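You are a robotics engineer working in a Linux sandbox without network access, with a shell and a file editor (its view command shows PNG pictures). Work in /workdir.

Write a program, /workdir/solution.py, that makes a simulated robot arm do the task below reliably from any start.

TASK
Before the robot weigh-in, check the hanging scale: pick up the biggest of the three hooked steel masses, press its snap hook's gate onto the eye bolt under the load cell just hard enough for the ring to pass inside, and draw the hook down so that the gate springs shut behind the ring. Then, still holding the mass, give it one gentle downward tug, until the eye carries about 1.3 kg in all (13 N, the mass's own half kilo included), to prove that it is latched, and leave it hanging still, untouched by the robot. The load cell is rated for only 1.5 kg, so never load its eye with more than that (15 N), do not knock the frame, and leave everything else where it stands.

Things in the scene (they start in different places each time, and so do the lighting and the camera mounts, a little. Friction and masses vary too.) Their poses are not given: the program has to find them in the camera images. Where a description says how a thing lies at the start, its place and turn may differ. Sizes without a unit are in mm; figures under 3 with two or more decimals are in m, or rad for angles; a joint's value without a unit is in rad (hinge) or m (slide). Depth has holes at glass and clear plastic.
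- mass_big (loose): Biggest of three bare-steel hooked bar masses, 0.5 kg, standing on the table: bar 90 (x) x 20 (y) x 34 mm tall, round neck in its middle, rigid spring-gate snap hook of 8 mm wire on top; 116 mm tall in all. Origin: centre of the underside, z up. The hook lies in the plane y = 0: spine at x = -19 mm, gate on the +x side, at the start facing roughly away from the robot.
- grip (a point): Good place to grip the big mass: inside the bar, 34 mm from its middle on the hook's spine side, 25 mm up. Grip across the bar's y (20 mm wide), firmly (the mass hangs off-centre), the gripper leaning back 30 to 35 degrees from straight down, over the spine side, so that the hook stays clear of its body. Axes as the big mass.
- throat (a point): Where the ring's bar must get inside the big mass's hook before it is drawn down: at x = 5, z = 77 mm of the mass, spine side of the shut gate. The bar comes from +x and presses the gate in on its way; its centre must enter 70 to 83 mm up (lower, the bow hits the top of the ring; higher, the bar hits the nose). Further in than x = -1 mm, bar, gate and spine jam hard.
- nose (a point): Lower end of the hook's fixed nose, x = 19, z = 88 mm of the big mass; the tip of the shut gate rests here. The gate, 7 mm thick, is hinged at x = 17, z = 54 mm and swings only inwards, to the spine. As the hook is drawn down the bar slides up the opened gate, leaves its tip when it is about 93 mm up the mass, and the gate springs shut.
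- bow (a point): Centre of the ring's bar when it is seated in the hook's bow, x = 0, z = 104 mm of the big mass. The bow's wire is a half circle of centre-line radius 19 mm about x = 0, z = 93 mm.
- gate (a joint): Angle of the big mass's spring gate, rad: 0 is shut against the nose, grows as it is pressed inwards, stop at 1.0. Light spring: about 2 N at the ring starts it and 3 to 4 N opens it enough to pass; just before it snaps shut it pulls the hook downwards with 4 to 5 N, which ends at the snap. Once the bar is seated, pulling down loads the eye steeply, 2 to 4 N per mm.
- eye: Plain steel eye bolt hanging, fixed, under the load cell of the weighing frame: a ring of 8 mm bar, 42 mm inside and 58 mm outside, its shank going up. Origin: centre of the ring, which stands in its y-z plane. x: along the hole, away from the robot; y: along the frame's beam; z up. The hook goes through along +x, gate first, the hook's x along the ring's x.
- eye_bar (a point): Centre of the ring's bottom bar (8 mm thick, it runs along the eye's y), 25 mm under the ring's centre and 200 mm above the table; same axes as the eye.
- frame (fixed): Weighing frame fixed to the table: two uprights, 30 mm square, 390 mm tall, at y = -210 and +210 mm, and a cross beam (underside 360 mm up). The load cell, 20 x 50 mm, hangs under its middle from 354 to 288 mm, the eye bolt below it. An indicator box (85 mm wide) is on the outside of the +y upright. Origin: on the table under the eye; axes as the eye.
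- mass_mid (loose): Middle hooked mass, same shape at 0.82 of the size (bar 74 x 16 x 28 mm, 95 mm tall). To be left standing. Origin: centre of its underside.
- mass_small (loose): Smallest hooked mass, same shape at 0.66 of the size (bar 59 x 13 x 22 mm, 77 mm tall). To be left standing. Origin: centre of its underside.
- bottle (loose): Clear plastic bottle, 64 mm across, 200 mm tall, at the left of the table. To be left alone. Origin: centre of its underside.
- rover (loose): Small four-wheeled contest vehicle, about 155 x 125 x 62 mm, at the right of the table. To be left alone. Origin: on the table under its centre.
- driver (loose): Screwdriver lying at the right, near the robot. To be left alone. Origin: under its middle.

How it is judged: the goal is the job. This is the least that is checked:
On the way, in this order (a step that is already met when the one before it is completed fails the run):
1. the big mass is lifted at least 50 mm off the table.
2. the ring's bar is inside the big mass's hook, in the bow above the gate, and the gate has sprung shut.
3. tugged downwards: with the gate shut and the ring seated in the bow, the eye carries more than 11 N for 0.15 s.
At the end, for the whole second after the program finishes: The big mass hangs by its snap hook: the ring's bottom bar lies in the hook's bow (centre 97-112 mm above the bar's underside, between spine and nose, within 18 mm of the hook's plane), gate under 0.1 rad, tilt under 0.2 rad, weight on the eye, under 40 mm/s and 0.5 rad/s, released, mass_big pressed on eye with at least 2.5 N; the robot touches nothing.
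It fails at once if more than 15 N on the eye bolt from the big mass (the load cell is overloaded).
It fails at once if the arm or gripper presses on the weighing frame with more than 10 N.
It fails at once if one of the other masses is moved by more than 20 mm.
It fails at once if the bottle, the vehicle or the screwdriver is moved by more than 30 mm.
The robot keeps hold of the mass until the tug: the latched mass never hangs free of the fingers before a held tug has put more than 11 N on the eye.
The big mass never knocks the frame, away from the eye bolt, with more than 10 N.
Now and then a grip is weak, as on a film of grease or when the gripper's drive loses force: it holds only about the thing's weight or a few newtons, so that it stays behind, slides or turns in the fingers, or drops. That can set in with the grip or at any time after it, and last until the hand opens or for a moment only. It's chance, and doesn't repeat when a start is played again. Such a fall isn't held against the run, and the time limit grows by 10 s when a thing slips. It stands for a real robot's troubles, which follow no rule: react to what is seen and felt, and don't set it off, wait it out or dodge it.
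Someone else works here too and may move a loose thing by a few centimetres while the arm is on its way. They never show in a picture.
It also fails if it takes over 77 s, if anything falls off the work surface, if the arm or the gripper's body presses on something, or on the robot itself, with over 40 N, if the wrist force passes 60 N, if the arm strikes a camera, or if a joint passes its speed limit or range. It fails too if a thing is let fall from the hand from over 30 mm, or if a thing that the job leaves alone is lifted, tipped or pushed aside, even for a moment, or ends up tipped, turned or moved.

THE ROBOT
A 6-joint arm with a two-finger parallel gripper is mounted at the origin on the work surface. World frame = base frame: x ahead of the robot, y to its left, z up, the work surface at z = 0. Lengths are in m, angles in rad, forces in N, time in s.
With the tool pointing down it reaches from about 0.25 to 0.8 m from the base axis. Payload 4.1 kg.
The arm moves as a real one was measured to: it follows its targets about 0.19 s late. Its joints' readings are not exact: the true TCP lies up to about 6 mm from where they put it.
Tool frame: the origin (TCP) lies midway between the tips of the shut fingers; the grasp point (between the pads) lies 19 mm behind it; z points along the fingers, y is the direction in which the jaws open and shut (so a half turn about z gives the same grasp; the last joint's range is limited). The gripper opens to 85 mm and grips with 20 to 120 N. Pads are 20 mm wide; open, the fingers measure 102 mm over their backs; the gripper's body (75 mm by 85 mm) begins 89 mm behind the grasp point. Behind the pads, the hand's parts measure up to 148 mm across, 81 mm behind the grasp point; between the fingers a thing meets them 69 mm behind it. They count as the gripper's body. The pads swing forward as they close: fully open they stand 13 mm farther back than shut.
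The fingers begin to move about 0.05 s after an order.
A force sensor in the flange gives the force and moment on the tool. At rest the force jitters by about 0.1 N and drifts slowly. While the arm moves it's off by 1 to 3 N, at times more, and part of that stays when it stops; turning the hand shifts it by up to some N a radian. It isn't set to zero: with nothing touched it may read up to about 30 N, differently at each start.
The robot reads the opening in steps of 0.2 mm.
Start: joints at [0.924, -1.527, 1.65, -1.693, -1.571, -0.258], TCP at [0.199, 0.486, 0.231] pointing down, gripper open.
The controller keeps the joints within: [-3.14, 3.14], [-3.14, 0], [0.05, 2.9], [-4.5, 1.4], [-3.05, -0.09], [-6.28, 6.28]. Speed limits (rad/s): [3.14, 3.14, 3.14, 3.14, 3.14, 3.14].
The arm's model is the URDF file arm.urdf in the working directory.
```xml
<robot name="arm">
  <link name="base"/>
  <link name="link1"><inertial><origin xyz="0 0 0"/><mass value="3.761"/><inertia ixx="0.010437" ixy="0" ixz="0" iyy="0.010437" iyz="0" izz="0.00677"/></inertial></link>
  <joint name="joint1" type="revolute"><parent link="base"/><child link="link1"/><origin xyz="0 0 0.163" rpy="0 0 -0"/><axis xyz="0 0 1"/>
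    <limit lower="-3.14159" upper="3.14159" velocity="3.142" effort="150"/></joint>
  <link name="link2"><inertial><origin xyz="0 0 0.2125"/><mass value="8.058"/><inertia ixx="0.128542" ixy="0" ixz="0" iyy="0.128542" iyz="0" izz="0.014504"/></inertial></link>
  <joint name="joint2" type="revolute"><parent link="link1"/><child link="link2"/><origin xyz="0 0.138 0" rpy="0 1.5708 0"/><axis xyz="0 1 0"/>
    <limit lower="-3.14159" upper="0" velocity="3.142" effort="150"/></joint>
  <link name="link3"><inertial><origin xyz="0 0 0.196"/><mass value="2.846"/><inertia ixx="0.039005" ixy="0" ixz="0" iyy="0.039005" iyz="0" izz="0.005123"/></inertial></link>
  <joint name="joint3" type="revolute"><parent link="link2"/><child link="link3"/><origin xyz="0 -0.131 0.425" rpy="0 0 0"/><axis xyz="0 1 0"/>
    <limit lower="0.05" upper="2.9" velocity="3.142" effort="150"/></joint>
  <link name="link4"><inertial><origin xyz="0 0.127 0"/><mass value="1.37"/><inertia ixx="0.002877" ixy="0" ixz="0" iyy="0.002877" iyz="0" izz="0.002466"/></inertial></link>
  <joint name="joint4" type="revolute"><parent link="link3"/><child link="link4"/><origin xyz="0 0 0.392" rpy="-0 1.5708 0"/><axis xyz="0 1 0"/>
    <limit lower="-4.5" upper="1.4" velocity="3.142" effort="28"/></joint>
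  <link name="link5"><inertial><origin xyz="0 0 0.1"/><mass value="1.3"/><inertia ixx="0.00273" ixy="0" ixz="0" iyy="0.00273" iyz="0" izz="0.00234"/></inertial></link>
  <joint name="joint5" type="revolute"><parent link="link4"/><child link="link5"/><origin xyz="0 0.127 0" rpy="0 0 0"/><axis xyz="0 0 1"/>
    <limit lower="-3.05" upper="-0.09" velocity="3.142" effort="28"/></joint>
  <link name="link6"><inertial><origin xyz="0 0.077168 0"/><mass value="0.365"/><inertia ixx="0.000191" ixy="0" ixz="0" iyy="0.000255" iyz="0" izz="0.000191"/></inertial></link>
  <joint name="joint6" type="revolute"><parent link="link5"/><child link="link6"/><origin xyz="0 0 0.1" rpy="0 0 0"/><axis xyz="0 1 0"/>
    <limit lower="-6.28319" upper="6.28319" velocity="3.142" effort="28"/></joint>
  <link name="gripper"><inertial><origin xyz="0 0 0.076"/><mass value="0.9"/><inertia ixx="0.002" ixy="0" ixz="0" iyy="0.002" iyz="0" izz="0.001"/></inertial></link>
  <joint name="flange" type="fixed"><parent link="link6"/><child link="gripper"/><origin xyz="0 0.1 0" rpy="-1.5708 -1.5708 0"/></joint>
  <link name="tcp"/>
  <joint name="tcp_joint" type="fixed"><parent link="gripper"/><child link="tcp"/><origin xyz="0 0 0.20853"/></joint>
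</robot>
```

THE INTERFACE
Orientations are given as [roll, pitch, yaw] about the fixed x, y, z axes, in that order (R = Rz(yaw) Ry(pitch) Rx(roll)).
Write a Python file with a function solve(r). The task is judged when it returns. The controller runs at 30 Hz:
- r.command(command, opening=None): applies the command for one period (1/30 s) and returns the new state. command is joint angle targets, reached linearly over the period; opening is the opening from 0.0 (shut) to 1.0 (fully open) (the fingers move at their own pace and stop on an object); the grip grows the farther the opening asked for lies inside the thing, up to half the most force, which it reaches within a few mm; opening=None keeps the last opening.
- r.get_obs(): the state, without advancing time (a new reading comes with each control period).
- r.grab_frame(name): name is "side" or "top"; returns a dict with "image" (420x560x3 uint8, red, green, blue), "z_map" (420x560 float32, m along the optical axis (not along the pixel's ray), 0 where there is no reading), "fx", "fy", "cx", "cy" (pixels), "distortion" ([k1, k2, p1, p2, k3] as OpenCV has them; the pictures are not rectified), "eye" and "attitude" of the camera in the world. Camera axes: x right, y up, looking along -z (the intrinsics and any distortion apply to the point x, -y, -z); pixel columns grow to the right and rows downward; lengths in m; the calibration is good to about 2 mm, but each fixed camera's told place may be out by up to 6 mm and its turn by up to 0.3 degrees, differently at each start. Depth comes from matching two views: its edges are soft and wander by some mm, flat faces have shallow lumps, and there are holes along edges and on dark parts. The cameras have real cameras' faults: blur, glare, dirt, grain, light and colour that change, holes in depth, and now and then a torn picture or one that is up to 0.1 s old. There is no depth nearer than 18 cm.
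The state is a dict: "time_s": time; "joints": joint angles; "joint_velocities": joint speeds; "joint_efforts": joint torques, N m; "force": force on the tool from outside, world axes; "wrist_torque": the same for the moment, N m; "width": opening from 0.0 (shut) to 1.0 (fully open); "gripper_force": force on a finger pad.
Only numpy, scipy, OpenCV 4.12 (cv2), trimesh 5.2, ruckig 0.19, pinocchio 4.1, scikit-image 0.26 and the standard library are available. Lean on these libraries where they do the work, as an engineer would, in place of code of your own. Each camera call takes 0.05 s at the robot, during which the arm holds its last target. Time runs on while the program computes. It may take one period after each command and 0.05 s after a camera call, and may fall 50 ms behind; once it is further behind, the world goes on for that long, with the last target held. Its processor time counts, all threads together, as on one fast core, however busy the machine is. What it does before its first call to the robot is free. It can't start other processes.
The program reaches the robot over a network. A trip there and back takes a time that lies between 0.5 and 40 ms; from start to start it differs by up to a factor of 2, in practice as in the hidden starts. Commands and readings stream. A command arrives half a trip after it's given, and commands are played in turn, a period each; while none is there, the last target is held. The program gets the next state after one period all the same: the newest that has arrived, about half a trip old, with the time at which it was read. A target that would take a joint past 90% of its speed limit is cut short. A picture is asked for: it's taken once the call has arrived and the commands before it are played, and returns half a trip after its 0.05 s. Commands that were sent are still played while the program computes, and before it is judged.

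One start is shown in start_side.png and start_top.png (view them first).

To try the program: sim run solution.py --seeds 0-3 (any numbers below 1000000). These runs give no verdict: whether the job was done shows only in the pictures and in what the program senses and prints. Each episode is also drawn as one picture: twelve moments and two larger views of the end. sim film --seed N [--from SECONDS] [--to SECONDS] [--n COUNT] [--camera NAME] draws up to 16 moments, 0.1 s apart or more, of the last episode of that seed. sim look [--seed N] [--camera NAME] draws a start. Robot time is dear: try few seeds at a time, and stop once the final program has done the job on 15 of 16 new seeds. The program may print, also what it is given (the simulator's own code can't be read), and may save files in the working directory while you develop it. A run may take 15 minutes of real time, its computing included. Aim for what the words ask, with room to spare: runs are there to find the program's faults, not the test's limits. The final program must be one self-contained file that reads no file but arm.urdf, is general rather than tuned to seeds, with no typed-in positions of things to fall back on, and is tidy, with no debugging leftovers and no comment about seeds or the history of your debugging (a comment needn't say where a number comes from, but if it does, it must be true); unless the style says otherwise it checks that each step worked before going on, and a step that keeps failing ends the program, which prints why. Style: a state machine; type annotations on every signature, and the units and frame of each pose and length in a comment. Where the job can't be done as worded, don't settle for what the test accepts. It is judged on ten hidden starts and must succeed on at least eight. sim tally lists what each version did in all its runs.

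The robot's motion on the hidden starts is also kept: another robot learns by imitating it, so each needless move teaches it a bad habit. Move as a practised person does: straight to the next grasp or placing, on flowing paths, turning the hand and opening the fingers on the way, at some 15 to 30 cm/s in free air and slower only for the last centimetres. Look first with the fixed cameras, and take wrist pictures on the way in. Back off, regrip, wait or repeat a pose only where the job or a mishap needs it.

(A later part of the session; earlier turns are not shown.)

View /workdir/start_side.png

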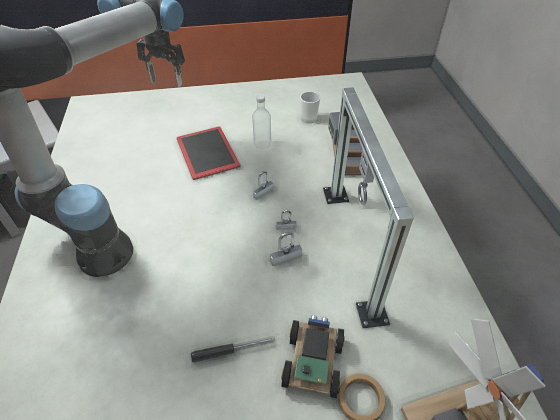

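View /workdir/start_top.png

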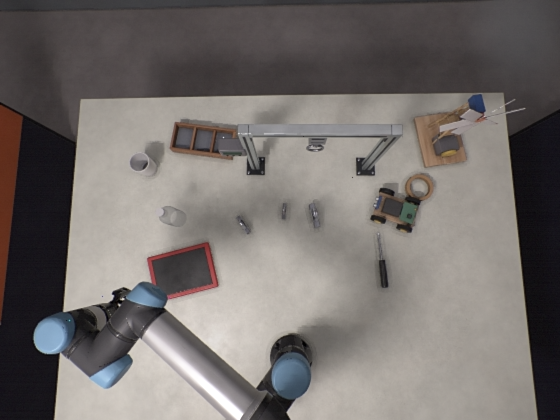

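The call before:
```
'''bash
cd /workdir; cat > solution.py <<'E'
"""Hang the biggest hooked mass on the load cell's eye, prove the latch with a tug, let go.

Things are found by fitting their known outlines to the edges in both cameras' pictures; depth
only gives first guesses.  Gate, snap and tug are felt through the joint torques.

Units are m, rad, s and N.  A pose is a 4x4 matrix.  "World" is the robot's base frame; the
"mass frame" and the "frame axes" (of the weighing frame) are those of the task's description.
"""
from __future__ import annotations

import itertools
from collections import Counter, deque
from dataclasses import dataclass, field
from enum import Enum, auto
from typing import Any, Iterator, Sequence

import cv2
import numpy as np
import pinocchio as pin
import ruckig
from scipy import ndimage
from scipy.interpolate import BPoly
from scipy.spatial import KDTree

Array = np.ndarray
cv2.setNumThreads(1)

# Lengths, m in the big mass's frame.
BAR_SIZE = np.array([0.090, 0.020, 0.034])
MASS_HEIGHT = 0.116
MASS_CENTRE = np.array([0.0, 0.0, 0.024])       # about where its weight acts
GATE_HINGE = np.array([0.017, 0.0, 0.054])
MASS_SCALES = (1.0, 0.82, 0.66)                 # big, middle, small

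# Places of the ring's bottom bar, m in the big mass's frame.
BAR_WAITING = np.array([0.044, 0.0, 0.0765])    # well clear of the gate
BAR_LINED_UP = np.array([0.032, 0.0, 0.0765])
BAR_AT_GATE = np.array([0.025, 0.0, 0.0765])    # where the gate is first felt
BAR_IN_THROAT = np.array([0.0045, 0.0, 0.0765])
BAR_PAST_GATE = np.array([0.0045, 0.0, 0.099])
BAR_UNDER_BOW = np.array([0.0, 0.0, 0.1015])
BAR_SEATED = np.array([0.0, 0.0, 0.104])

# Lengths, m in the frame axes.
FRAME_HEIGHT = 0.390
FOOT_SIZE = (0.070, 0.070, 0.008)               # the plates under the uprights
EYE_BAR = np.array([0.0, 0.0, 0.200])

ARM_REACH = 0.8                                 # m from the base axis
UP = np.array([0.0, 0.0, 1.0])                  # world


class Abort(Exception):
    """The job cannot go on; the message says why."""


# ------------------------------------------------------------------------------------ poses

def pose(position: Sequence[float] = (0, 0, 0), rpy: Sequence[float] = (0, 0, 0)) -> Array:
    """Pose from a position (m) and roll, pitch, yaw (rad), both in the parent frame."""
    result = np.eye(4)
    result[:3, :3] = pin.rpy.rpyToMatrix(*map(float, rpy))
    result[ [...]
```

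        if best is not None and fits[best].match > GOOD_MATCH:
            masses.append(fits[best])
            del spots[best]
    return masses if masses and masses[0].shape is BIG else []


def find_fallen(side: View, top: View, bare: Array, near: Array) -> Body | None:
    """Find the big mass, in any attitude, on the table near the world point `near` (m).

    `bare` holds the top view's heights (m, world) without it.
    """
    heights = top.heights()
    spots = [blob for blob in blobs(top, (heights - bare > 0.008) & (heights < MASS_HEIGHT))
             if 0.03 < blob.length < 0.15 and blob.height > 0.015
             and np.linalg.norm(blob.centre - near * (1, 1, 0)) < 0.25]
    best = None
    for spot in sorted(spots, key=lambda blob: -blob.length * blob.width)[:2]:
        # Standing, on its side, on the bar's end, and on the bar's end and the hook.
        for roll, pitch, span in ((0, 0, np.pi), (np.pi / 2, 0, 2 * np.pi),
                                  (0, np.pi / 2, 2 * np.pi), (0, 1.9, 2 * np.pi)):
            guesses = []
            for yaw in np.linspace(-span / 2, span / 2, round(span / 0.63), endpoint=False):
                turned = pose(rpy=(roll, pitch, yaw))
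                shift = spot.centre - transform(turned, MASS_CENTRE)
                shift[2] = -transform(turned, BIG.points)[:, 2].min()
                guesses.append(moved(turned, shift))
            body = fit_resting([side, top], BIG, guesses, 0.018)
            if body.match > (best.match if best else GOOD_MATCH):
                best = body
            if body.match > GOOD_MATCH + 0.1:
                return body
    return best


def clutter(top: View, masses: Sequence[Body]) -> Array:
    """World points (m) of what stands on the table, other than the masses, frame and robot."""
    cloud, solid = top.cloud(), top.depth > 0
    tall = ndimage.maximum_filter(solid & (cloud[..., 2] > 0.22), 11)
    points = [cloud[solid & ~tall & (cloud[..., 2] > 0.025)][::3]]
    # Glass gives no depth: it may stand anywhere along the rays of a wide hole.
    rays = top.camera.rays[ndimage.minimum_filter(~solid & ~tall, 7)] @ top.camera.pose[:3, :3].T
    eye = top.camera.pose[:3, 3]
    points += [eye + rays * (height - eye[2]) / rays[:, 2:] for height in (0.04, 0.1, 0.16)]
    points = np.vstack(points)
    apart = KDTree([mass.pose[:2, 3] for mass in masses]).query(points[:, :2])[0] > 0.06
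    reach = np.linalg.norm(points[:, :2], axis=1)
    return points[apart & (reach > 0.2) & (reach < ARM_REACH)]


# -------------------------------------------------------------------------------------- arm

PERIOD = 1 / 30
JAW_SPAN = 0.085                                # m between the pads, fully open
PAD_CENTRE = np.array([0.0, 0.0, -0.019])       # m, tool frame
PAD_STIFFNESS = 17700.0                         # N per m asked for inside the thing, as measured
JOINT_RANGE = np.array([(-3.14, 3.14), (-3.14, 0), (0.05, 2.9), (-4.5, 1.4), (-3.05, -0.09),
                        (-6.28, 6.28)])
JOINT_SPEED = 2.6                               # rad/s, the most that is commanded
ROTOR_INERTIA = np.array([1.83] * 3 + [0.205] * 3)  # kg m^2, fitted to torques in free moves
FREE_SPEED = 0.27                               # m/s


class Arm:
    """Cartesian moves and a sense of force for the robot."""

    def __init__(self, robot: Any) -> None:
        self.robot = robot
        self.model = pin.buildModelFromUrdf("arm.urdf")
        self.data = self.model.createData()
        self.tool = self.model.getFrameId("tcp")
        self.states = deque([robot.get_obs()] * 6, maxlen=6)
        self.joints = np.array(self.state["joints"])    # rad, as last commanded
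        self.target = self.forward(self.joints)         # world pose of the TCP, as last commanded
        self.forces = deque([np.zeros(3)], maxlen=12)   # N, world axes, one for each period

    @property
    def state(self) -> dict[str, Any]:
        """The newest reading."""
        return self.states[-1]

    @property
    def tcp(self) -> Array:
        """World pose of the TCP, as measured."""
        return self.forward(self.state["joints"])

    @property
    def gap(self) -> float:
        """Distance between the pads, m."""
        return self.state["width"] * JAW_SPAN

    def forward(self, joints: Array) -> Array:
        """World pose of the TCP at the joint angles (rad)."""
        pin.framesForwardKinematics(self.model, self.data, joints)
        return self.data.oMf[self.tool].homogeneous.copy()

    def jacobian(self, joints: Array) -> Array:
        """The TCP's Jacobian in world axes."""
        return pin.computeFrameJacobian(self.model, self.data, joints, self.tool,
                                        pin.LOCAL_WORLD_ALIGNED)

    def inverse(self, target: Array, joints: Array) -> Array | None:
        """Joint angles (rad) near `joints` for a world pose of the TCP; None if out of range."""
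        for _ in range(25):
            error = difference(target, self.forward(joints))
            if np.abs(error).max() < 1e-6:
                inside = (joints > JOINT_RANGE[:, 0] + 0.02) & (joints < JOINT_RANGE[:, 1] - 0.02)
                return joints if inside.all() else None
            step = np.linalg.solve(self.jacobian(joints), error)
            joints = joints + step / max(1.0, np.abs(step).max() / 0.4)
        return None

    def force(self, periods: int = 3) -> Array:
        """Mean force on the hand from outside (N, world axes) over the last periods."""
        return np.mean(list(self.forces)[-periods:], axis=0)

    def bumped(self) -> bool:
        """Whether the wrist force has risen as it does when the hand runs into something."""
        return bool(np.linalg.norm(self.state["force"] - self.states[0]["force"]) > 10.0)

    def jolted(self) -> bool:
        """Whether the wrist moment has jumped as it does when the load shifts in the fingers."""
        jump = self.state["wrist_torque"] - self.states[-2]["wrist_torque"]
        return bool(np.linalg.norm(jump) > 0.75)

    def step(self, target: Array, gap: float | None = None) -> None:
        """Command a world pose of the TCP, and a distance between the pads (m).

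        This takes one period, or as many as the joints' speed asks for.
        """
        goal = self.inverse(target, self.joints)
        if goal is None or np.abs(goal - self.joints).max() > 0.5:
            raise Abort("the path leaves the range of the arm's joints")
        periods = 1 + int(np.abs(goal - self.joints).max() / (JOINT_SPEED * PERIOD))
        for joints in np.linspace(self.joints, goal, periods + 1)[1:]:
            self.states.append(self.robot.command(joints, None if gap is None else gap / JAW_SPAN))
            if self.state["time_s"] > self.states[-2]["time_s"]:
                self.forces.append(self._outside_force(self.states[-2], self.state))
        self.joints, self.target = goal, target

    def _outside_force(self, before: dict[str, Any], after: dict[str, Any]) -> Array:
        """Force (N, world axes) that explains the joint torques between two readings.

        Unlike the wrist sensor's reading, it has no offset that changes as the arm moves.
        """
        joints, speeds, torques = ((before[key] + after[key]) / 2
                                   for key in ("joints", "joint_velocities", "joint_efforts"))
        rates = ((after["joint_velocities"] - before["joint_velocities"])
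                 / (after["time_s"] - before["time_s"]))
        own = pin.rnea(self.model, self.data, joints, speeds, rates) + ROTOR_INERTIA * rates
        return np.linalg.solve(self.jacobian(joints).T, own - torques)[:3]

    def wait(self, seconds: float, gap: float | None = None) -> None:
        """Keep the target, with the pads sent to `gap` (m) if given."""
        for _ in range(round(seconds / PERIOD)):
            self.step(self.target, gap)

    def settle(self) -> None:
        """Wait until the arm has caught up with its target."""
        for count in range(30):
            self.step(self.target)
            speed = self.jacobian(self.joints)[:3] @ self.state["joint_velocities"]
            if count > 1 and np.linalg.norm(speed) < 0.005:
                return

    def halt(self) -> None:
        """Stop short: take the target most of the way back to the arm, which lags it."""
        back = difference(self.tcp, self.target) * 0.15
        for _ in range(4):
            self.step(moved(self.target, back[:3], back[3:]))
        self.settle()

    def loosen(self, force: float) -> None:
        """Ease the grip until the pads press with about `force` (N)."""
        gap = self.gap
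        for _ in range(18):
            gap += 0.22 * (self.state["gripper_force"] - force) / PAD_STIFFNESS
            self.step(self.target, gap)

    def creep(self, goal: Array, speed: float) -> bool:
        """Go straight for a world pose at `speed` (m/s) for one period; True once there."""
        error = difference(goal, self.target)
        way = max(np.linalg.norm(error[:3]), 0.08 * np.linalg.norm(error[3:]), 1e-9)
        share = min(1.0, speed * PERIOD / way)
        self.step(moved(self.target, share * error[:3], share * error[3:]))
        return share == 1.0

    def follow(self, path: Sequence[Array], speed: float = FREE_SPEED,
               gap: float | None = None) -> Iterator[float]:
        """Run from rest to rest along close-set world poses; yields the way left (m) each period.

        The pads move evenly to `gap` (m) over the first half of the way.
        """
        steps = np.array([difference(b, a) for a, b in itertools.pairwise(path)])
        lengths = np.maximum(np.linalg.norm(steps[:, :3], axis=1),
                             0.2 * np.linalg.norm(steps[:, 3:], axis=1)) + 1e-9
        marks = np.r_[0, np.cumsum(lengths)]
        limits, timing = ruckig.InputParameter(1), ruckig.Trajectory(1)
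        limits.current_position, limits.target_position = [0.0], [marks[-1]]
        limits.max_velocity, limits.max_jerk = [speed], [3.0]
        limits.max_acceleration, limits.min_acceleration = [0.6], [-0.35]
        ruckig.Ruckig(1).calculate(limits, timing)
        first_gap = min(self.gap, JAW_SPAN)
        for time in np.arange(PERIOD, timing.duration + PERIOD, PERIOD):
            done = timing.at_time(min(time, timing.duration))[0][0]
            index = min(np.searchsorted(marks, done, "right") - 1, len(steps) - 1)
            part = steps[index] * (done - marks[index]) / lengths[index]
            self.step(moved(path[index], part[:3], part[3:]), None if gap is None
                      else np.interp(done, (0, marks[-1] / 2), (first_gap, gap)))
            yield marks[-1] - done

    def travel(self, path: Sequence[Array], speed: float = FREE_SPEED) -> bool:
        """Follow a path of world poses to its end; False if a bump stopped the arm."""
        for _ in self.follow(path, speed):
            if self.bumped():
                self.halt()
                return False
        return True


# --------------------------------------------------------------------------------- planning

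FINGER_ROOM = 0.016             # m between each pad and the thing, on the way to and from it
CLEARANCE = 0.002               # m, the least between the hand's spheres and anything else
ELBOW_FOLD = 2.8                # rad; folded further, the wrist comes close to the shoulder
LIFT = 0.11                     # m that a pinched hook is raised so that the mass hangs from it


class Purpose(Enum):
    """What a grasp is good for."""
    HANG = auto()       # on the bar, behind the spine: for hooking on and tugging
    PINCH = auto()      # on the hook: lifted by it, the mass swings upright
    DRAG = auto()       # on the bar of a lying mass: to bring its hook within reach


@dataclass
class Grasp:
    """A way to take hold of the big mass."""
    purpose: Purpose
    hold: Array         # pose of the TCP in the mass frame
    width: float        # m between the pads

    @property
    def opening(self) -> float:
        """Distance between the pads (m) on the way to and from the mass."""
        return self.width + 2 * FINGER_ROOM


def make_grasp(purpose: Purpose, mass: Array, point: Sequence[float], jaw_axis: int,
               width: float, lean: float) -> Grasp:
    """Grasp across an axis of the mass, at `point` (m, mass frame), given its world pose.

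    The hand leans by `lean` (rad) from straight down about that axis, and near the table it
    takes the point with its pads' lower corner.
    """
    place, jaws = transform(mass, np.array(point)), mass[:3, jaw_axis]
    ahead = pin.exp3(-lean * jaws) @ (jaws * jaws[2] - UP)
    ahead /= np.linalg.norm(ahead)
    tcp = np.eye(4)
    tcp[:3, :3] = np.c_[np.cross(-jaws, ahead), -jaws, ahead]
    depth, across = -PAD_CENTRE[2], 0.0
    if place[2] < 0.02:
        across = 0.008 * tcp[2, 0]
        depth = (place[2] - 0.0025 + (across - 0.01 * np.sign(across)) * tcp[2, 0]) / -ahead[2]
    recess = 0.013 * (width / JAW_SPAN) ** 2    # m that the opened pads stand back
    tcp[:3, 3] = place + (depth + recess - 0.001) * ahead + across * tcp[:3, 0]
    return Grasp(purpose, np.linalg.inv(mass) @ tcp, width)


def hanging_grasps(mass: Array) -> list[Grasp]:
    """Grasps for hooking on the upright mass at the world pose `mass`, the best first."""
    return [make_grasp(Purpose.HANG, mass, (-0.034, 0, 0.026), 1, BAR_SIZE[1], np.radians(lean))
            for lean in (32, 28, 24, 20, 37)]


def rescue_grasps(mass: Array) -> list[Grasp]:
    """Grasps for moving the mass from a world pose where it cannot be hooked on, the best first."""
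    leans = np.radians([0, 15, -15, 30, -30, 42, -42])
    if abs(mass[2, 1]) < 0.7:
        return [make_grasp(Purpose.PINCH, mass, (0, 0, 0.110), 1, 0.008, lean) for lean in leans]
    return ([make_grasp(Purpose.PINCH, mass, (0, 0, 0.090), 0, 0.046, lean) for lean in leans[:5]]
            + [make_grasp(Purpose.DRAG, mass, (x, 0, 0.017), 2, BAR_SIZE[2], lean)
               for lean in leans for x in (-0.03, 0.03)])


def hand_spheres(gap: float) -> Array:
    """Centres (m, tool frame) and radii of spheres that cover the hand at a gap (m)."""
    half = gap / 2
    one_side = [(x, half + 0.004, z, 0.006) for x in (-0.005, 0.005) for z in (-0.01, -0.02, -0.03)]
    one_side += [(0, half + 0.010, -0.048, 0.013), (0, 0.4 * half + 0.032, -0.072, 0.016),
                 (0, 0.2 * half + 0.046, -0.098, 0.019)]
    body = [(0, 0, -0.135, 0.043), (0, 0, -0.17, 0.043), (0, 0, -0.21, 0.045),
            (0, 0, -0.26, 0.05), (0, 0, -0.31, 0.056)]
    return np.array(one_side + [(x, -y, z, r) for x, y, z, r in one_side] + body)


class Planner:
    """Chooses grasps, places and paths that keep the hand clear of the things on the table."""

    def __init__(self, arm: Arm, frame: Array, points: Array) -> None:
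        self.arm = arm
        self.frame = frame              # world pose of the weighing frame
        self.obstacles = KDTree(points)     # m, world

    def room(self, tcp: Array, gap: float, mass: Array | None = None,
             hold: Array | None = None) -> float:
        """Least distance (m) of the hand, at a world pose and gap (m), from any obstacle.

        The big mass counts as an obstacle at the world pose `mass`, or as part of the hand
        if `hold`, the TCP's pose in the mass frame, is given.
        """
        spheres = hand_spheres(gap)
        centres, radii = transform(tcp, spheres[:, :3]), spheres[:, 3]
        gaps = [self.obstacles.query(centres)[0] - radii, (centres[:, 2] - radii)[radii > 0.01]]
        if mass is not None:
            gaps.append(cdist(centres, transform(mass, BIG.points)).min(1) - radii)
        if hold is not None:
            points = transform(tcp @ np.linalg.inv(hold), BIG.points[::4])
            gaps.append(self.obstacles.query(points)[0] - 0.008)
        return float(np.concatenate(gaps).min())

    def passable(self, path: Sequence[Array], gap: float, mass: Array | None = None,
                 hold: Array | None = None) -> bool:
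        """Whether the arm can take the world poses in turn, and get no closer than is safe."""
        least = min(CLEARANCE, self.room(self.arm.target, gap, mass, hold) - 0.001)
        if any(self.room(tcp, gap, mass, hold) < least for tcp in path[::-3]):
            return False
        joints = self.arm.joints
        for tcp in path[::6]:
            joints = self.arm.inverse(tcp, joints)
            if joints is None or joints[2] > max(ELBOW_FOLD, self.arm.joints[2] + 0.01):
                return False
        return True

    def usable(self, grasp: Grasp, mass: Array) -> bool:
        """Whether the mass at a world pose can be gripped so, and a pinched one lifted."""
        tcp = mass @ grasp.hold
        return (self.room(tcp, grasp.opening) > CLEARANCE and self.passable([tcp], grasp.opening)
                and (grasp.purpose is not Purpose.PINCH or upright(mass)
                     or self.passable(curve(tcp, [], moved(tcp, LIFT * UP)), grasp.width)))

    def approach(self, mass: Array, grasps: Sequence[Grasp]) -> tuple[Grasp, list[Array]] | None:
        """The first workable grasp on the mass at a world pose, and the path to it."""
        start = self.arm.target
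        for grasp in grasps:
            # A half turn about the fingers gives the same grasp: take the nearer of the two.
            hold = min((grasp.hold, grasp.hold @ pose(rpy=(0, 0, np.pi))),
                       key=lambda h: np.linalg.norm(difference(mass @ h, start)[3:]))
            grasp, goal = Grasp(grasp.purpose, hold, grasp.width), mass @ hold
            if not self.usable(grasp, mass):
                continue
            way_in = 0.35 * UP - 0.65 * goal[:3, 2]
            direct = min(0.2, 0.55 * distance(goal, start))
            for leave, arrive in ((0.0, direct), (0.08, 0.14), (0.16, 0.28)):   # m
                via = [start[:3, 3] - leave * start[:3, 2]] if leave else []
                via += [goal[:3, 3] + arrive * way_in, goal[:3, 3] + arrive / 2 * way_in]
                path = curve(start, via, goal, (0.1 if leave else 0.0, 0.85))
                if self.passable(path, grasp.opening, mass):
                    return grasp, path
        return None

    def places(self, mass: Array, lying: bool) -> Iterator[Array]:
        """World poses to put the mass down in, from the world pose `mass`, the best first."""
        spots = transform(self.frame, np.array([(x, y, 0) for x in np.arange(-0.07, -0.26, -0.03)
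                                                for y in np.arange(-0.18, 0.19, 0.03)]))
        below = mass[:3, 3] * (1, 1, 0)
        spots = [below, *sorted(spots, key=lambda spot: np.linalg.norm(spot - below))]
        if lying:
            attitudes = [swung(pose(BAR_SIZE[1] / 2 * UP, (np.sign(mass[2, 1]) * np.pi / 2, 0, 0)),
                               0 * UP, (heading(mass) + turn) * UP) for turn in (0, 0.7, -0.7)]
        else:
            facing = np.arctan2(-mass[0, 1], mass[1, 1])
            turn = (heading(self.frame) - facing + np.pi) % (2 * np.pi) - np.pi
            attitudes = [pose(rpy=(0, 0, facing + share * turn))
                         for share in ((0,) if abs(turn) < 0.6 else (1, 0.5))]
        for attitude, spot in itertools.product(attitudes, spots):
            place = moved(attitude, spot)
            if self.obstacles.query(transform(place, BIG.points[::4]))[0].min() < 0.02:
                continue
            ready = not lying and place[:3, 0] @ self.frame[:3, 0] > 0.8
            grasps = hanging_grasps(place)[:2] if ready else rescue_grasps(place)[:3]
            if any(self.usable(grasp, place) for grasp in grasps):
                yield place

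    def put_down(self, grasp: Grasp, hold: Array) -> tuple[Array, float, list[Array]] | None:
        """Where to put the held mass (world pose), its tilt (rad) on touching, and the path.

        `hold` is the TCP's pose in the mass frame.  A mass that has turned too far in the
        fingers touches with the edge at its lower end first.  The path ends just above.
        """
        start = self.arm.target
        mass = start @ np.linalg.inv(hold)
        lowest = transform(mass, BIG.points)[:, 2].min()
        tilt = 0.0
        if grasp.purpose is Purpose.HANG:
            lean = np.arctan2(hold[0, 2], -hold[2, 2])
            tilt = lean - np.clip(lean, np.radians(15), np.radians(45))
        for place in itertools.islice(self.places(mass, grasp.purpose is Purpose.DRAG), 30):
            goal = moved(tipped(place, tilt) @ hold, 0.006 * UP)
            for rise in (0.0, 0.03, 0.16):      # m above the table for the mass's lowest point
                over = [start[:3, 3] + max(rise - lowest, 0) * UP, goal[:3, 3] + rise * UP]
                if lowest > 0.03:
                    over[1] = np.r_[goal[:2, 3], max(over[0][2], over[1][2])]
                path = curve(start, [over[0], over[1], over[1]], goal, (0.1, 0.85))
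                if self.passable(path, grasp.width, hold=hold):
                    return place, tilt, path
        return None


def tipped(mass: Array, tilt: float) -> Array:
    """World pose of a standing mass tipped by `tilt` (rad) about its y on the bar's end edge."""
    edge = transform(mass, np.sign(tilt) * BAR_SIZE * (0.5, 0, 0))
    return swung(mass, edge, tilt * mass[:3, 1])


# -------------------------------------------------------------------------------------- job

FIRM_GRIP = 40.0                # N on a pad; the full grip gives about 60
LIGHT_GRIP = 11.0               # N on a pad; carries the mass but lets it turn
NOMINAL_WEIGHT = 4.9            # N
LEAST_WEIGHT = 3.4              # N; with less in the hand the mass is not being carried
TUG_LOAD = 13.0                 # N on the eye
GATE_FORCE = 1.2                # N on the eye; more means that the gate is being touched
JAM_FORCE = 7.0                 # N on the eye; more than the gate's spring can give
LATCH_SPEED = 0.014             # m/s
MOST_VISITS = 8                 # of any one state


class State(Enum):
    """The steps of the job; those after CHECK are only for mishaps."""
    SURVEY = auto()
    REACH = auto()
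    GRIP = auto()
    CARRY = auto()
    AIM = auto()
    PRESS = auto()
    DRAW = auto()
    SEAT = auto()
    TUG = auto()
    RELEASE = auto()
    CHECK = auto()
    ASSESS = auto()
    SEARCH = auto()
    RAISE_BY_HOOK = auto()
    PUT_DOWN = auto()
    DONE = auto()


class Job:
    """The state machine: each state is a method of the same name that returns the next state."""

    planner: Planner
    grasp: Grasp
    frame: Array        # world pose of the weighing frame
    mass: Array         # world pose of the big mass when it was last seen or let go
    hold: Array         # pose of the TCP in the mass frame, as last measured
    bare: Array         # m, world: the top view's heights without the big mass

    def __init__(self, robot: Any) -> None:
        self.robot = robot
        self.arm = Arm(robot)
        self.state = State.SURVEY
        self.trouble = "none noted"
        self.cameras: dict[str, Camera] = {}
        self.home = self.arm.target             # world pose of the TCP at the start
        self.sag = np.zeros(3)                  # m, world: from the loaded TCP to its target
        self.carried = -NOMINAL_WEIGHT * UP     # N, world: on the hand, the mass clear of the eye
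        self.slips = 0                          # since the fingers last closed
        self.tugged = False

    def run(self) -> None:
        """Step through the states; raises Abort if one keeps failing."""
        visits: Counter[State] = Counter()
        while self.state is not State.DONE:
            visits[self.state] += 1
            if visits[self.state] > MOST_VISITS:
                raise Abort(f"{self.state.name} keeps failing; last trouble: {self.trouble}")
            self.state = getattr(self, self.state.name.lower())()

    def report(self, message: str) -> None:
        """Print a line with the time and the state."""
        print(f"{self.arm.state['time_s']:5.1f} s  {self.state.name}: {message}")

    def mishap(self, trouble: str, then: State = State.ASSESS) -> State:
        """Note what went wrong and stop the arm; returns the state that deals with it."""
        self.trouble = trouble
        self.report(trouble)
        self.arm.halt()
        return then

    def look(self, names: Sequence[str] = ("side", "top")) -> list[View]:
        """Take a picture with each of the named cameras."""
        shots = {name: self.robot.grab_frame(name) for name in names}
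        for name in shots.keys() - self.cameras.keys():
            self.cameras[name] = Camera(shots[name])
        return [View(self.cameras[name], shot) for name, shot in shots.items()]

    def held_mass(self) -> Array:
        """World pose of the mass in the hand."""
        return self.arm.tcp @ np.linalg.inv(self.hold)

    def bar(self, mass: Array | None = None) -> Array:
        """The ring's bottom bar (m) in the frame of the held mass, or of one at a world pose."""
        mass = self.held_mass() if mass is None else mass
        return transform(np.linalg.inv(mass) @ self.frame, EYE_BAR)

    def on_eye(self, mass: Array) -> bool:
        """Whether the ring's bar is within the hook of the mass at a world pose."""
        x, y, z = self.bar(mass)
        return bool(abs(x) < 0.017 and abs(y) < 0.018 and 0.056 < z < 0.113)

    def hand_for(self, bar: Array) -> Array:
        """World target for the TCP that puts the ring's bar at `bar` (m, mass frame)."""
        return moved(self.frame @ pose(EYE_BAR - bar) @ self.hold, self.sag)

    def eye_force(self, periods: int = 3) -> Array:
        """Force (N, frame axes) of the eye on the held mass."""
        return (self.arm.force(periods) - self.carried) @ self.frame[:3, :3]

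    def gripping(self) -> bool:
        """Whether the pads press firmly on something as wide as the grasp."""
        return (abs(self.arm.gap - (self.grasp.width - 0.003)) < 0.004
                and self.arm.state["gripper_force"] > FIRM_GRIP)

    def snagged(self) -> bool:
        """Whether the eye pushes on the hook harder, or otherwise, than the gate would."""
        force = self.eye_force()
        return bool(np.linalg.norm(force) > JAM_FORCE or force[2] > 2.5)

    def mass_stayed(self) -> bool:
        """Whether a side picture shows the resting mass still where the hand is going."""
        body = Body(BIG, self.mass, ON_TABLE)
        fit(self.look(["side"]), [body])
        return body.samples < 50 or (body.match > GOOD_MATCH - 0.06
                                     and distance(body.pose, self.mass) < 0.004)

    def see_hold(self, turns: Array, slide: float) -> bool:
        """Measure the hold from pictures; `turns` (rad) and `slide` (m) are as for fit_held."""
        for _ in range(2):
            views = self.look()
            self.arm.wait(PERIOD)
            tcp = self.arm.tcp
            body = fit_held(views, self.held_mass(), tcp, turns, slide)
            if body.match > GOOD_MATCH:
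                self.hold = np.linalg.inv(body.pose) @ tcp
                return True
        return False

    def load_eye(self, load: float, gap: float | None = None) -> None:
        """For one period, yield so that the eye comes to carry `load` (N), straight down."""
        speed = np.clip(0.0006 * (self.eye_force() - load * UP), -0.005, 0.005)     # m/s
        self.arm.step(moved(self.arm.target, self.frame[:3, :3] @ speed * PERIOD), gap)

    def hand_over_weight(self) -> None:
        """Move until the eye carries the mass's weight and the hand nothing."""
        for _ in range(75):
            self.load_eye(-self.carried[2])
            if abs(self.arm.force()[2]) < 0.5:
                return

    def let_go(self, way: float) -> None:
        """Open the fingers and draw them back along themselves by `way` (m)."""
        self.arm.wait(0.2, self.grasp.opening)
        self.arm.travel(curve(self.arm.target, [], self.arm.target @ pose((0, 0, -way))))

    def survey(self) -> State:
        """Find the frame, the masses and whatever else stands on the table."""
        side, top = self.look()
        frame = find_frame(side, top)
        masses = find_masses(side, top) if frame else []
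        if not masses:
            return self.mishap("the frame or the big mass is not seen", State.SURVEY)
        fit([side, top], [frame, *masses], calibrate=True)
        self.frame, self.mass = frame.pose, masses[0].pose
        points = [transform(body.pose, body.shape.points) for body in (frame, *masses[1:])]
        self.planner = Planner(self.arm, self.frame, np.vstack([*points, clutter(top, masses)]))
        self.bare = top.heights()
        pixels = top.camera.project(transform(self.mass, BIG.points))[0].astype(int)
        (left, upper), (right, lower) = pixels.min(0) - 4, pixels.max(0) + 5
        self.bare[upper:lower, left:right] = 0
        return State.REACH

    def reach(self) -> State:
        """Bring the open fingers round the mass, checking on the way that it has stayed."""
        hanging = self.on_eye(self.mass)
        faces_away = hanging or (upright(self.mass) and self.mass[:2, 0] @ self.mass[:2, 3] > 0)
        grasps = hanging_grasps(self.mass) if faces_away else []
        plan = self.planner.approach(self.mass, grasps)
        if plan is None and not hanging:
            plan = self.planner.approach(self.mass, rescue_grasps(self.mass))
        if plan is None:
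            return self.mishap("there is no room to grip the mass", State.SEARCH)
        self.grasp, path = plan
        self.hold = self.grasp.hold
        glanced = hanging or distance(path[0], path[-1]) < 0.15
        for left in self.arm.follow(path, gap=self.grasp.opening):
            if self.arm.bumped():
                return self.mishap("the hand bumped into something", State.SEARCH)
            if left < 0.065 and not glanced:
                glanced = True
                if not self.mass_stayed():
                    return self.mishap("the mass has been moved", State.SEARCH)
        return State.GRIP

    def grip(self) -> State:
        """Close the fingers."""
        arm, hanging = self.arm, self.on_eye(self.mass)
        arm.wait(0.1)
        if hanging:     # the pads swing forward as they close: slowly, and yield to that
            arm.wait(0.3, self.grasp.width + 0.008)
            for gap in np.linspace(self.grasp.width + 0.008, self.grasp.width - 0.005, 30):
                self.load_eye(-self.carried[2], gap)
        elif not self.mass_stayed():
            return self.mishap("the mass has been moved", State.SEARCH)
        for _ in range(24):
            arm.step(arm.target, 0.0)
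            if self.gripping():
                break
        else:
            self.let_go(0.04)
            return self.mishap("the fingers did not get a firm grip", State.SEARCH)
        self.slips = 0
        if self.grasp.purpose is Purpose.HANG:
            return State.TUG if hanging else State.CARRY
        return State.PUT_DOWN if upright(self.mass) or self.grasp.purpose is Purpose.DRAG \
            else State.RAISE_BY_HOOK

    def carry(self) -> State:
        """Lift the mass over the others and bring its gate in front of the eye."""
        arm = self.arm
        start, goal = arm.target, self.hand_for(BAR_WAITING)
        via = [goal[:3, 3] - 0.03 * self.frame[:3, 0]] if distance(start, goal) > 0.05 else []
        if start[2, 3] < goal[2, 3] - 0.015:
            via = [np.r_[start[:2, 3], goal[2, 3] + 0.015]] * 2 + via
        aloft = 0
        for _ in arm.follow(curve(start, via, goal, (0.3, 0.95))):
            aloft += self.held_mass()[2, 3] > 0.004
            if not self.gripping() or (aloft > 3 and (arm.jolted() or arm.bumped()
                                                      or -arm.force(4)[2] < LEAST_WEIGHT)):
                return self.mishap("the mass slipped on the way")
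        return State.AIM

    def aim(self) -> State:
        """See just how the mass sits in the hand, and weigh it."""
        arm = self.arm
        arm.settle()
        if not self.see_hold(np.array([-0.08, 0.0, 0.08]), 0.006):
            return self.mishap("the mass is not where it should be in the hand")
        arm.wait(0.1)
        if -arm.force(6)[2] < LEAST_WEIGHT:
            return self.mishap("the hand does not carry the mass's weight")
        self.sag = arm.target[:3, 3] - arm.tcp[:3, 3]
        self.carried = arm.force(6)
        return State.PRESS

    def press(self) -> State:
        """Press the gate onto the ring's bar until that is in the hook's throat."""
        lined_up = felt = self.on_eye(self.held_mass())
        while True:
            if not lined_up:
                lined_up = self.arm.creep(self.hand_for(BAR_LINED_UP), 2 * LATCH_SPEED)
            elif self.arm.creep(self.hand_for(BAR_IN_THROAT), LATCH_SPEED):
                return State.DRAW
            if self.arm.jolted() or not self.gripping():
                return self.mishap("the mass slipped at the eye")
            if self.snagged():
                return self.mishap("the hook snagged on the eye")
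            early = self.bar()[0] - BAR_AT_GATE[0]      # m
            if not felt and early < 0.005 and self.eye_force()[0] < -GATE_FORCE:
                felt = True
                self.hold = pose((-early, 0, 0)) @ self.hold
            if not felt and early < -0.005:
                return self.mishap("the gate is not felt where it should be")

    def draw(self) -> State:
        """Draw the hook down until the gate's push ends as it springs shut."""
        while self.bar()[2] < 0.087 or np.linalg.norm(self.eye_force()) > GATE_FORCE:
            self.arm.creep(self.hand_for(BAR_PAST_GATE), LATCH_SPEED)
            if self.snagged() or not self.gripping():
                return self.mishap("the mass slipped or snagged as it was drawn down")
            if distance(self.arm.tcp, self.hand_for(BAR_PAST_GATE) - 0) < np.linalg.norm(self.sag) + 0.0008:
                return self.mishap("the gate has not sprung shut")
        self.report("the gate has sprung shut")
        return State.SEAT

    def seat(self) -> State:
        """Bring the bow down to just above the ring's bar."""
        touch = max(self.eye_force()[2], 0.0) + 1.5     # N
        while not self.arm.creep(self.hand_for(BAR_UNDER_BOW), LATCH_SPEED):
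            if self.eye_force()[2] > touch or np.linalg.norm(self.eye_force()[:2]) > 4.0:
                break
        return State.TUG

    def tug(self) -> State:
        """Pull down until the eye carries the test load."""
        seat = None     # m, mass frame: the bar's height when the eye took the weight
        held = 0.0      # s
        for _ in range(round(6.0 / PERIOD)):
            self.load_eye(TUG_LOAD)
            load, height = self.eye_force()[2], self.bar()[2]
            held += PERIOD * (load > TUG_LOAD - 0.6)
            if held > 0.3:
                self.report(f"the eye carries {self.eye_force(6)[2]:.1f} N")
                self.tugged = True
                return State.RELEASE
            if seat is None and load > LEAST_WEIGHT:
                seat = height
            slid = height > (BAR_SEATED[2] + 0.008 if seat is None else seat + 0.004)
            if slid or self.arm.jolted() or not self.gripping():
                break
        self.hand_over_weight()
        return self.mishap("the mass slipped in the tug")

    def release(self) -> State:
        """Leave the weight to the eye, open the fingers and draw them away."""
        self.hand_over_weight()
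        self.mass = self.held_mass()
        self.let_go(0.07 if self.tugged else 0.0)
        return State.CHECK

    def check(self) -> State:
        """See that the mass hangs on the eye, and wait if it swings."""
        seen: deque[Array] = deque(maxlen=3)
        for _ in range(30):
            body = fit_hanging(self.look(), self.frame)
            self.arm.wait(PERIOD)
            seen.append(body.pose if body.match > GOOD_MATCH and self.on_eye(body.pose) else None)
            if len(seen) < seen.maxlen:
                continue
            if all(where is None for where in seen):
                return self.mishap("the mass is not seen on the eye", State.SEARCH)
            if all(where is not None and distance(where, seen[0]) < 0.003 for where in seen):
                self.mass = body.pose
                if not self.tugged:
                    return State.REACH
                self.report("the mass hangs still on the eye")
                return State.DONE
        raise Abort("the mass does not come to rest on the eye")

    def assess(self) -> State:
        """After a slip or a snag: see where the mass is now, and choose how to go on."""
        arm = self.arm
        self.slips += 1
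        arm.wait(0.2)
        towards_gate = np.sign(self.hold[1, 1])
        seen = arm.gap > 0.003 and self.see_hold(towards_gate * np.arange(-0.4, 2.0, 0.08), 0.018)
        if arm.gap < 0.003 or (not seen and -arm.force(6)[2] < LEAST_WEIGHT):
            self.mass = self.held_mass()
            self.let_go(0.04)
            return State.SEARCH
        mass = self.held_mass()
        x, _, z = transform(self.hold, PAD_CENTRE)
        lean = np.arctan2(self.hold[0, 2], -self.hold[2, 2])
        sound = (seen and self.slips < 3 and self.gripping() and -0.044 < x < -0.022
                 and 0.012 < z < 0.036 and np.radians(15) < lean < np.radians(52))
        if seen and self.on_eye(mass):
            if not sound:
                return State.RELEASE
            height = self.bar()[2]
            return State.PRESS if height < 0.084 else State.DRAW if height < 0.096 else State.SEAT
        if np.linalg.norm(self.bar() - BAR_AT_GATE) < 0.06:
            ahead = transform(np.linalg.inv(self.frame) @ mass, BIG.points[BIG.offsets != 0])
            back = -max(ahead[:, 0].max() + 0.024, 0.0) * self.frame[:3, 0]
            arm.travel(curve(arm.target, [], moved(arm.target, back)), 0.05)
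            arm.settle()
        aloft = transform(mass, BIG.points)[:, 2].min() > 0.005
        return State.CARRY if sound and aloft else State.PUT_DOWN

    def search(self) -> State:
        """Find the mass again: near where it was, on the eye, or fallen on the table."""
        arm, views = self.arm, self.look()
        resting = transform(self.mass, BIG.points)[:, 2].min() < 0.002
        if not resting and np.linalg.norm(self.bar(self.mass) - BAR_SEATED) < 0.07:
            body = fit_hanging(views, self.frame)
            if body.match > GOOD_MATCH and self.on_eye(body.pose):
                return State.CHECK
        guess = self.mass if resting else pose(self.mass[:3, 3] * (1, 1, 0),
                                               (0, 0, heading(self.mass)))
        body = fit_resting(views, BIG, [guess], 0.045)
        if body.match > GOOD_MATCH + 0.05:
            self.mass = body.pose
            return State.REACH
        aside = moved(self.home, 0.4 * difference(arm.target, self.home)[:3] * (1, 1, 0))
        if distance(arm.target, aside) > 0.1:
            arm.travel(curve(arm.target, [transform(arm.target, -0.15 * UP)], aside, (0.2, 1.0)))
            arm.settle()
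        views = self.look()
        body = find_fallen(*views, self.bare, self.mass[:3, 3])
        if body is None:
            return self.mishap("the big mass is not to be seen", State.SEARCH)
        self.mass = gate_side_right(views, body.pose)
        return State.REACH

    def raise_by_hook(self) -> State:
        """Lift a toppled mass by its lightly pinched hook, so that it swings upright."""
        arm = self.arm
        arm.loosen(LIGHT_GRIP)
        rise = LIFT + 0.01 - transform(arm.target, PAD_CENTRE)[2] + 0.02
        arm.travel(curve(arm.target, [], moved(arm.target, min(rise, LIFT) * UP)), 0.07)
        arm.wait(0.5)
        arm.wait(0.2, 0.0)
        if -arm.force(6)[2] < LEAST_WEIGHT:
            self.let_go(0.0)
            return self.mishap("the hook slipped from the fingers", State.SEARCH)
        tcp, mass = arm.tcp, self.held_mass()
        plumb = np.arctan2(np.cross(mass[:3, 2], UP) @ tcp[:3, 1], mass[2, 2])
        pinch = transform(mass, self.grasp.point)
        self.hold = np.linalg.inv(swung(mass, pinch, plumb * tcp[:3, 1])) @ tcp
        self.see_hold(np.arange(-0.8, 0.81, 0.08), 0.012)
        return State.PUT_DOWN

    def put_down(self) -> State:
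        """Put the mass on a free spot where it can be gripped afresh."""
        arm = self.arm
        plan = self.planner.put_down(self.grasp, self.hold)
        if plan is None:
            raise Abort("there is no free spot to put the mass down on")
        place, tilt, path = plan
        if arm.travel(path, 0.18):
            while not arm.creep(moved(path[-1], -0.016 * UP), LATCH_SPEED):
                if arm.force()[2] > 0.5:
                    break
            if abs(tilt) > 0.02:
                arm.loosen(LIGHT_GRIP)
                pads = transform(self.hold, PAD_CENTRE)
                arc = [transform(tipped(place, angle), pads) for angle in np.linspace(tilt, 0, 30)]
                arm.travel([moved(arm.target, point - arc[0]) for point in arc], 0.06)
                arm.settle()
        self.mass = place
        self.let_go(0.0 if self.grasp.purpose is Purpose.HANG else 0.05)
        arm.wait(0.2)
        return State.SEARCH


def solve(r: Any) -> None:
    """Do the job with the robot `r`, or print why it cannot be done."""
    try:
        Job(r).run()
    except Abort as reason:
        print(f"Stopped: {reason}.")
E
python3 - <<'E'
s=open('/workdir/solution.py').read()
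def rep(a,b):
    global s
    assert s.count(a)==1,a
    s=s.replace(a,b)
rep("from scipy.spatial import KDTree\n","from scipy.linalg import block_diag\nfrom scipy.spatial import KDTree\nfrom scipy.spatial.distance import cdist\n")
rep("""[swung(guess, pads, a * expected[:3, :3] @ axes[:, 1]
                                          if False else a * axes[:, 1]) for a in angles], moves)""","[swung(guess, pads, a * axes[:, 1]) for a in angles], moves)")
rep("""    hold: Array         # pose of the TCP in the mass frame
    width""","""    point: Array        # m, mass frame: between the pads
    hold: Array         # pose of the TCP in the mass frame
    width""")
rep("Grasp(purpose, np.linalg.inv(mass) @ tcp, width)","Grasp(purpose, np.array(point), np.linalg.inv(mass) @ tcp, width)")
rep("Grasp(grasp.purpose, hold, grasp.width), mass","replace(grasp, hold=hold), mass")
rep("import dataclass, field","import dataclass, field, replace")
rep("""            self.arm.creep(self.hand_for(BAR_PAST_GATE), LATCH_SPEED)
""","""            overdue += PERIOD * self.arm.creep(self.hand_for(BAR_PAST_GATE), LATCH_SPEED)
""")
rep("""            if distance(self.arm.tcp, self.hand_for(BAR_PAST_GATE) - 0) < np.linalg.norm(self.sag) + 0.0008:
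""","""            if overdue > 0.5:
""")
rep("""        while self.bar()[2] < 0.087 or""","""        overdue = 0.0   # s
        while self.bar()[2] < 0.087 or""")
rep("""        rise = LIFT + 0.01 - transform(arm.target, PAD_CENTRE)[2] + 0.02
        arm.travel(curve(arm.target, [], moved(arm.target, min(rise, LIFT) * UP)), 0.07)
""","""        arm.travel(curve(arm.target, [], moved(arm.target, LIFT * UP)), 0.07)
""")
open('/workdir/solution.py','w').write(s)
E
cat > dev/off.py <<'E'
import sys,pickle,glob,time; sys.path.insert(0,'.'); sys.path.insert(0,'dev')
from solution import *
import solution as S
np.set_printoptions(precision=3,suppress=True,linewidth=170)
class Fake:
    def __init__(s,shots): s.shots=list(shots)
    def get_obs(s): return dict(joints=np.array([0.924,-1.527,1.65,-1.693,-1.571,-0.258]),time_s=0.,width=1.)
    def grab_frame(s,n): return s.shots.pop(0)
def jobs():
    for fn in sorted(glob.glob('data/run*')):
        D=pickle.load(open(fn,'rb')); j=Job(Fake(D['shots'][:2])); t=time.process_time(); j.survey(); j.t=time.process_time()-t
        yield fn,D,j
if __name__=='__main__':
  for fn,D,j in jobs():
    t=time.process_time(); p=j.planner.approach(j.mass,hanging_grasps(j.mass)); t=time.process_time()-t
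    g,path=p; q=j.arm.joints; Q=[]
    for T in path: q=j.arm.inverse(T,q); Q.append(q)
    print(fn[-9:-4],j.mass[:2,3],round(heading(j.mass),2),'lean',np.degrees(np.arctan2(g.hold[0,2],-g.hold[2,2])).round(),'room',round(min(j.planner.room(T,g.opening) for T in path),3),round(min(j.planner.room(T,g.opening,j.mass) for T in path),3),'q3',np.max(Q,0)[2].round(2),j.planner.obstacles.n,'t',round(j.t,2),round(t,2),
      'gate',[np.allclose(gate_side_right(v,j.mass),j.mass) for v in ([View(j.cameras[s['name']],s) for s in D['shots'][:k]] for k in (1,2))])
  print(g.hold)
  for y in (-.22,-.1,0,.1,.22):
    for yaw in(-.45,0,.45):
      j.planner.obstacles=KDTree([[2,2,2]]); r=[]
      for x in (.38,.40,.42,.44,.46,.52):
        M=pose((x,y,0),(0,0,yaw)); p=j.planner.approach(M,hanging_grasps(M)); r.append(p and int(np.degrees(np.arctan2(p[0].hold[0,2],-p[0].hold[2,2])).round()))
      print(y,yaw,r)
E
OMP_NUM_THREADS=1 python3 dev/off.py
```

```text
37976 [0.506 0.172] 0.17 lean 32.0 room 0.037 0.014 q3 2.54 2202 t 0.47 0.01 gate [True, True]
39405 [0.48 0.05] -0.08 lean 32.0 room 0.038 0.014 q3 2.67 2161 t 0.38 0.01 gate [True, True]
28681 [0.421 0.15 ] -0.32 lean 32.0 room 0.038 0.014 q3 2.62 2294 t 0.52 0.01 gate [True, True]
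28684 [0.495 0.047] -0.23 lean 32.0 room 0.028 0.014 q3 2.61 2149 t 0.37 0.0 gate [False, False]
28685 [0.493 0.203] -0.33 lean 32.0 room 0.038 0.014 q3 2.38 2226 t 0.6 0.01 gate [True, True]
28688 [ 0.44  -0.128] -0.24 lean 32.0 room 0.038 0.014 q3 2.76 2264 t 0.52 0.01 gate [True, True]
65067 [0.487 0.19 ] -0.07 lean 32.0 room 0.038 0.014 q3 2.51 2445 t 0.43 0.01 gate [True, True]
65070 [ 0.486 -0.187] 0.23 lean 32.0 room 0.038 0.014 q3 2.48 2290 t 0.55 0.01 gate [True, True]
65074 [0.476 0.143] -0.12 lean 32.0 room 0.038 0.014 q3 2.58 2246 t 0.55 0.01 gate [True, True]
65076 [0.471 0.034] 0.28 lean 32.0 room 0.038 0.014 q3 2.7 2122 t 0.53 0.01 gate [True, True]
74167 [0.444 0.128] 0.23 lean 32.0 room 0.038 0.014 q3 2.75 2215 t 0.54 0.01 gate [True, True]
88455 [ 0.476 -0.186] -0.27 lean 32.0 room 0.038 0.014 q3 2.62 2258 t 0.53 0.01 gate [True, True]
[[ 0.848  0.     0.53  -0.024]
 [-0.    -1.     0.    -0.   ]
 [ 0.53   0.    -0.848  0.01 ]
 [ 0.     0.     0.     1.   ]]
-0.22 -0.45 [28, 32, 32, 32, 32, 32]
-0.22 0 [32, 32, 32, 32, 32, 32]
-0.22 0.45 [32, 32, 32, 32, 32, 32]
-0.1 -0.45 [24, 24, 28, 32, 32, 32]
-0.1 0 [24, 28, 28, 32, 32, 32]
-0.1 0.45 [32, 32, 32, 32, 32, 32]
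0 -0.45 [24, 28, 32, 32, 32, 32]
0 0 [20, 24, 28, 28, 32, 32]
0 0.45 [28, 32, 32, 32, 32, 32]
0.1 -0.45 [32, 32, 32, 32, 32, 32]
0.1 0 [24, 28, 28, 32, 32, 32]
0.1 0.45 [24, 28, 28, 32, 32, 32]
0.22 -0.45 [32, 32, 32, 32, 32, 32]
0.22 0 [32, 32, 32, 32, 32, 32]
0.22 0.45 [28, 32, 32, 32, 32, 32]
```

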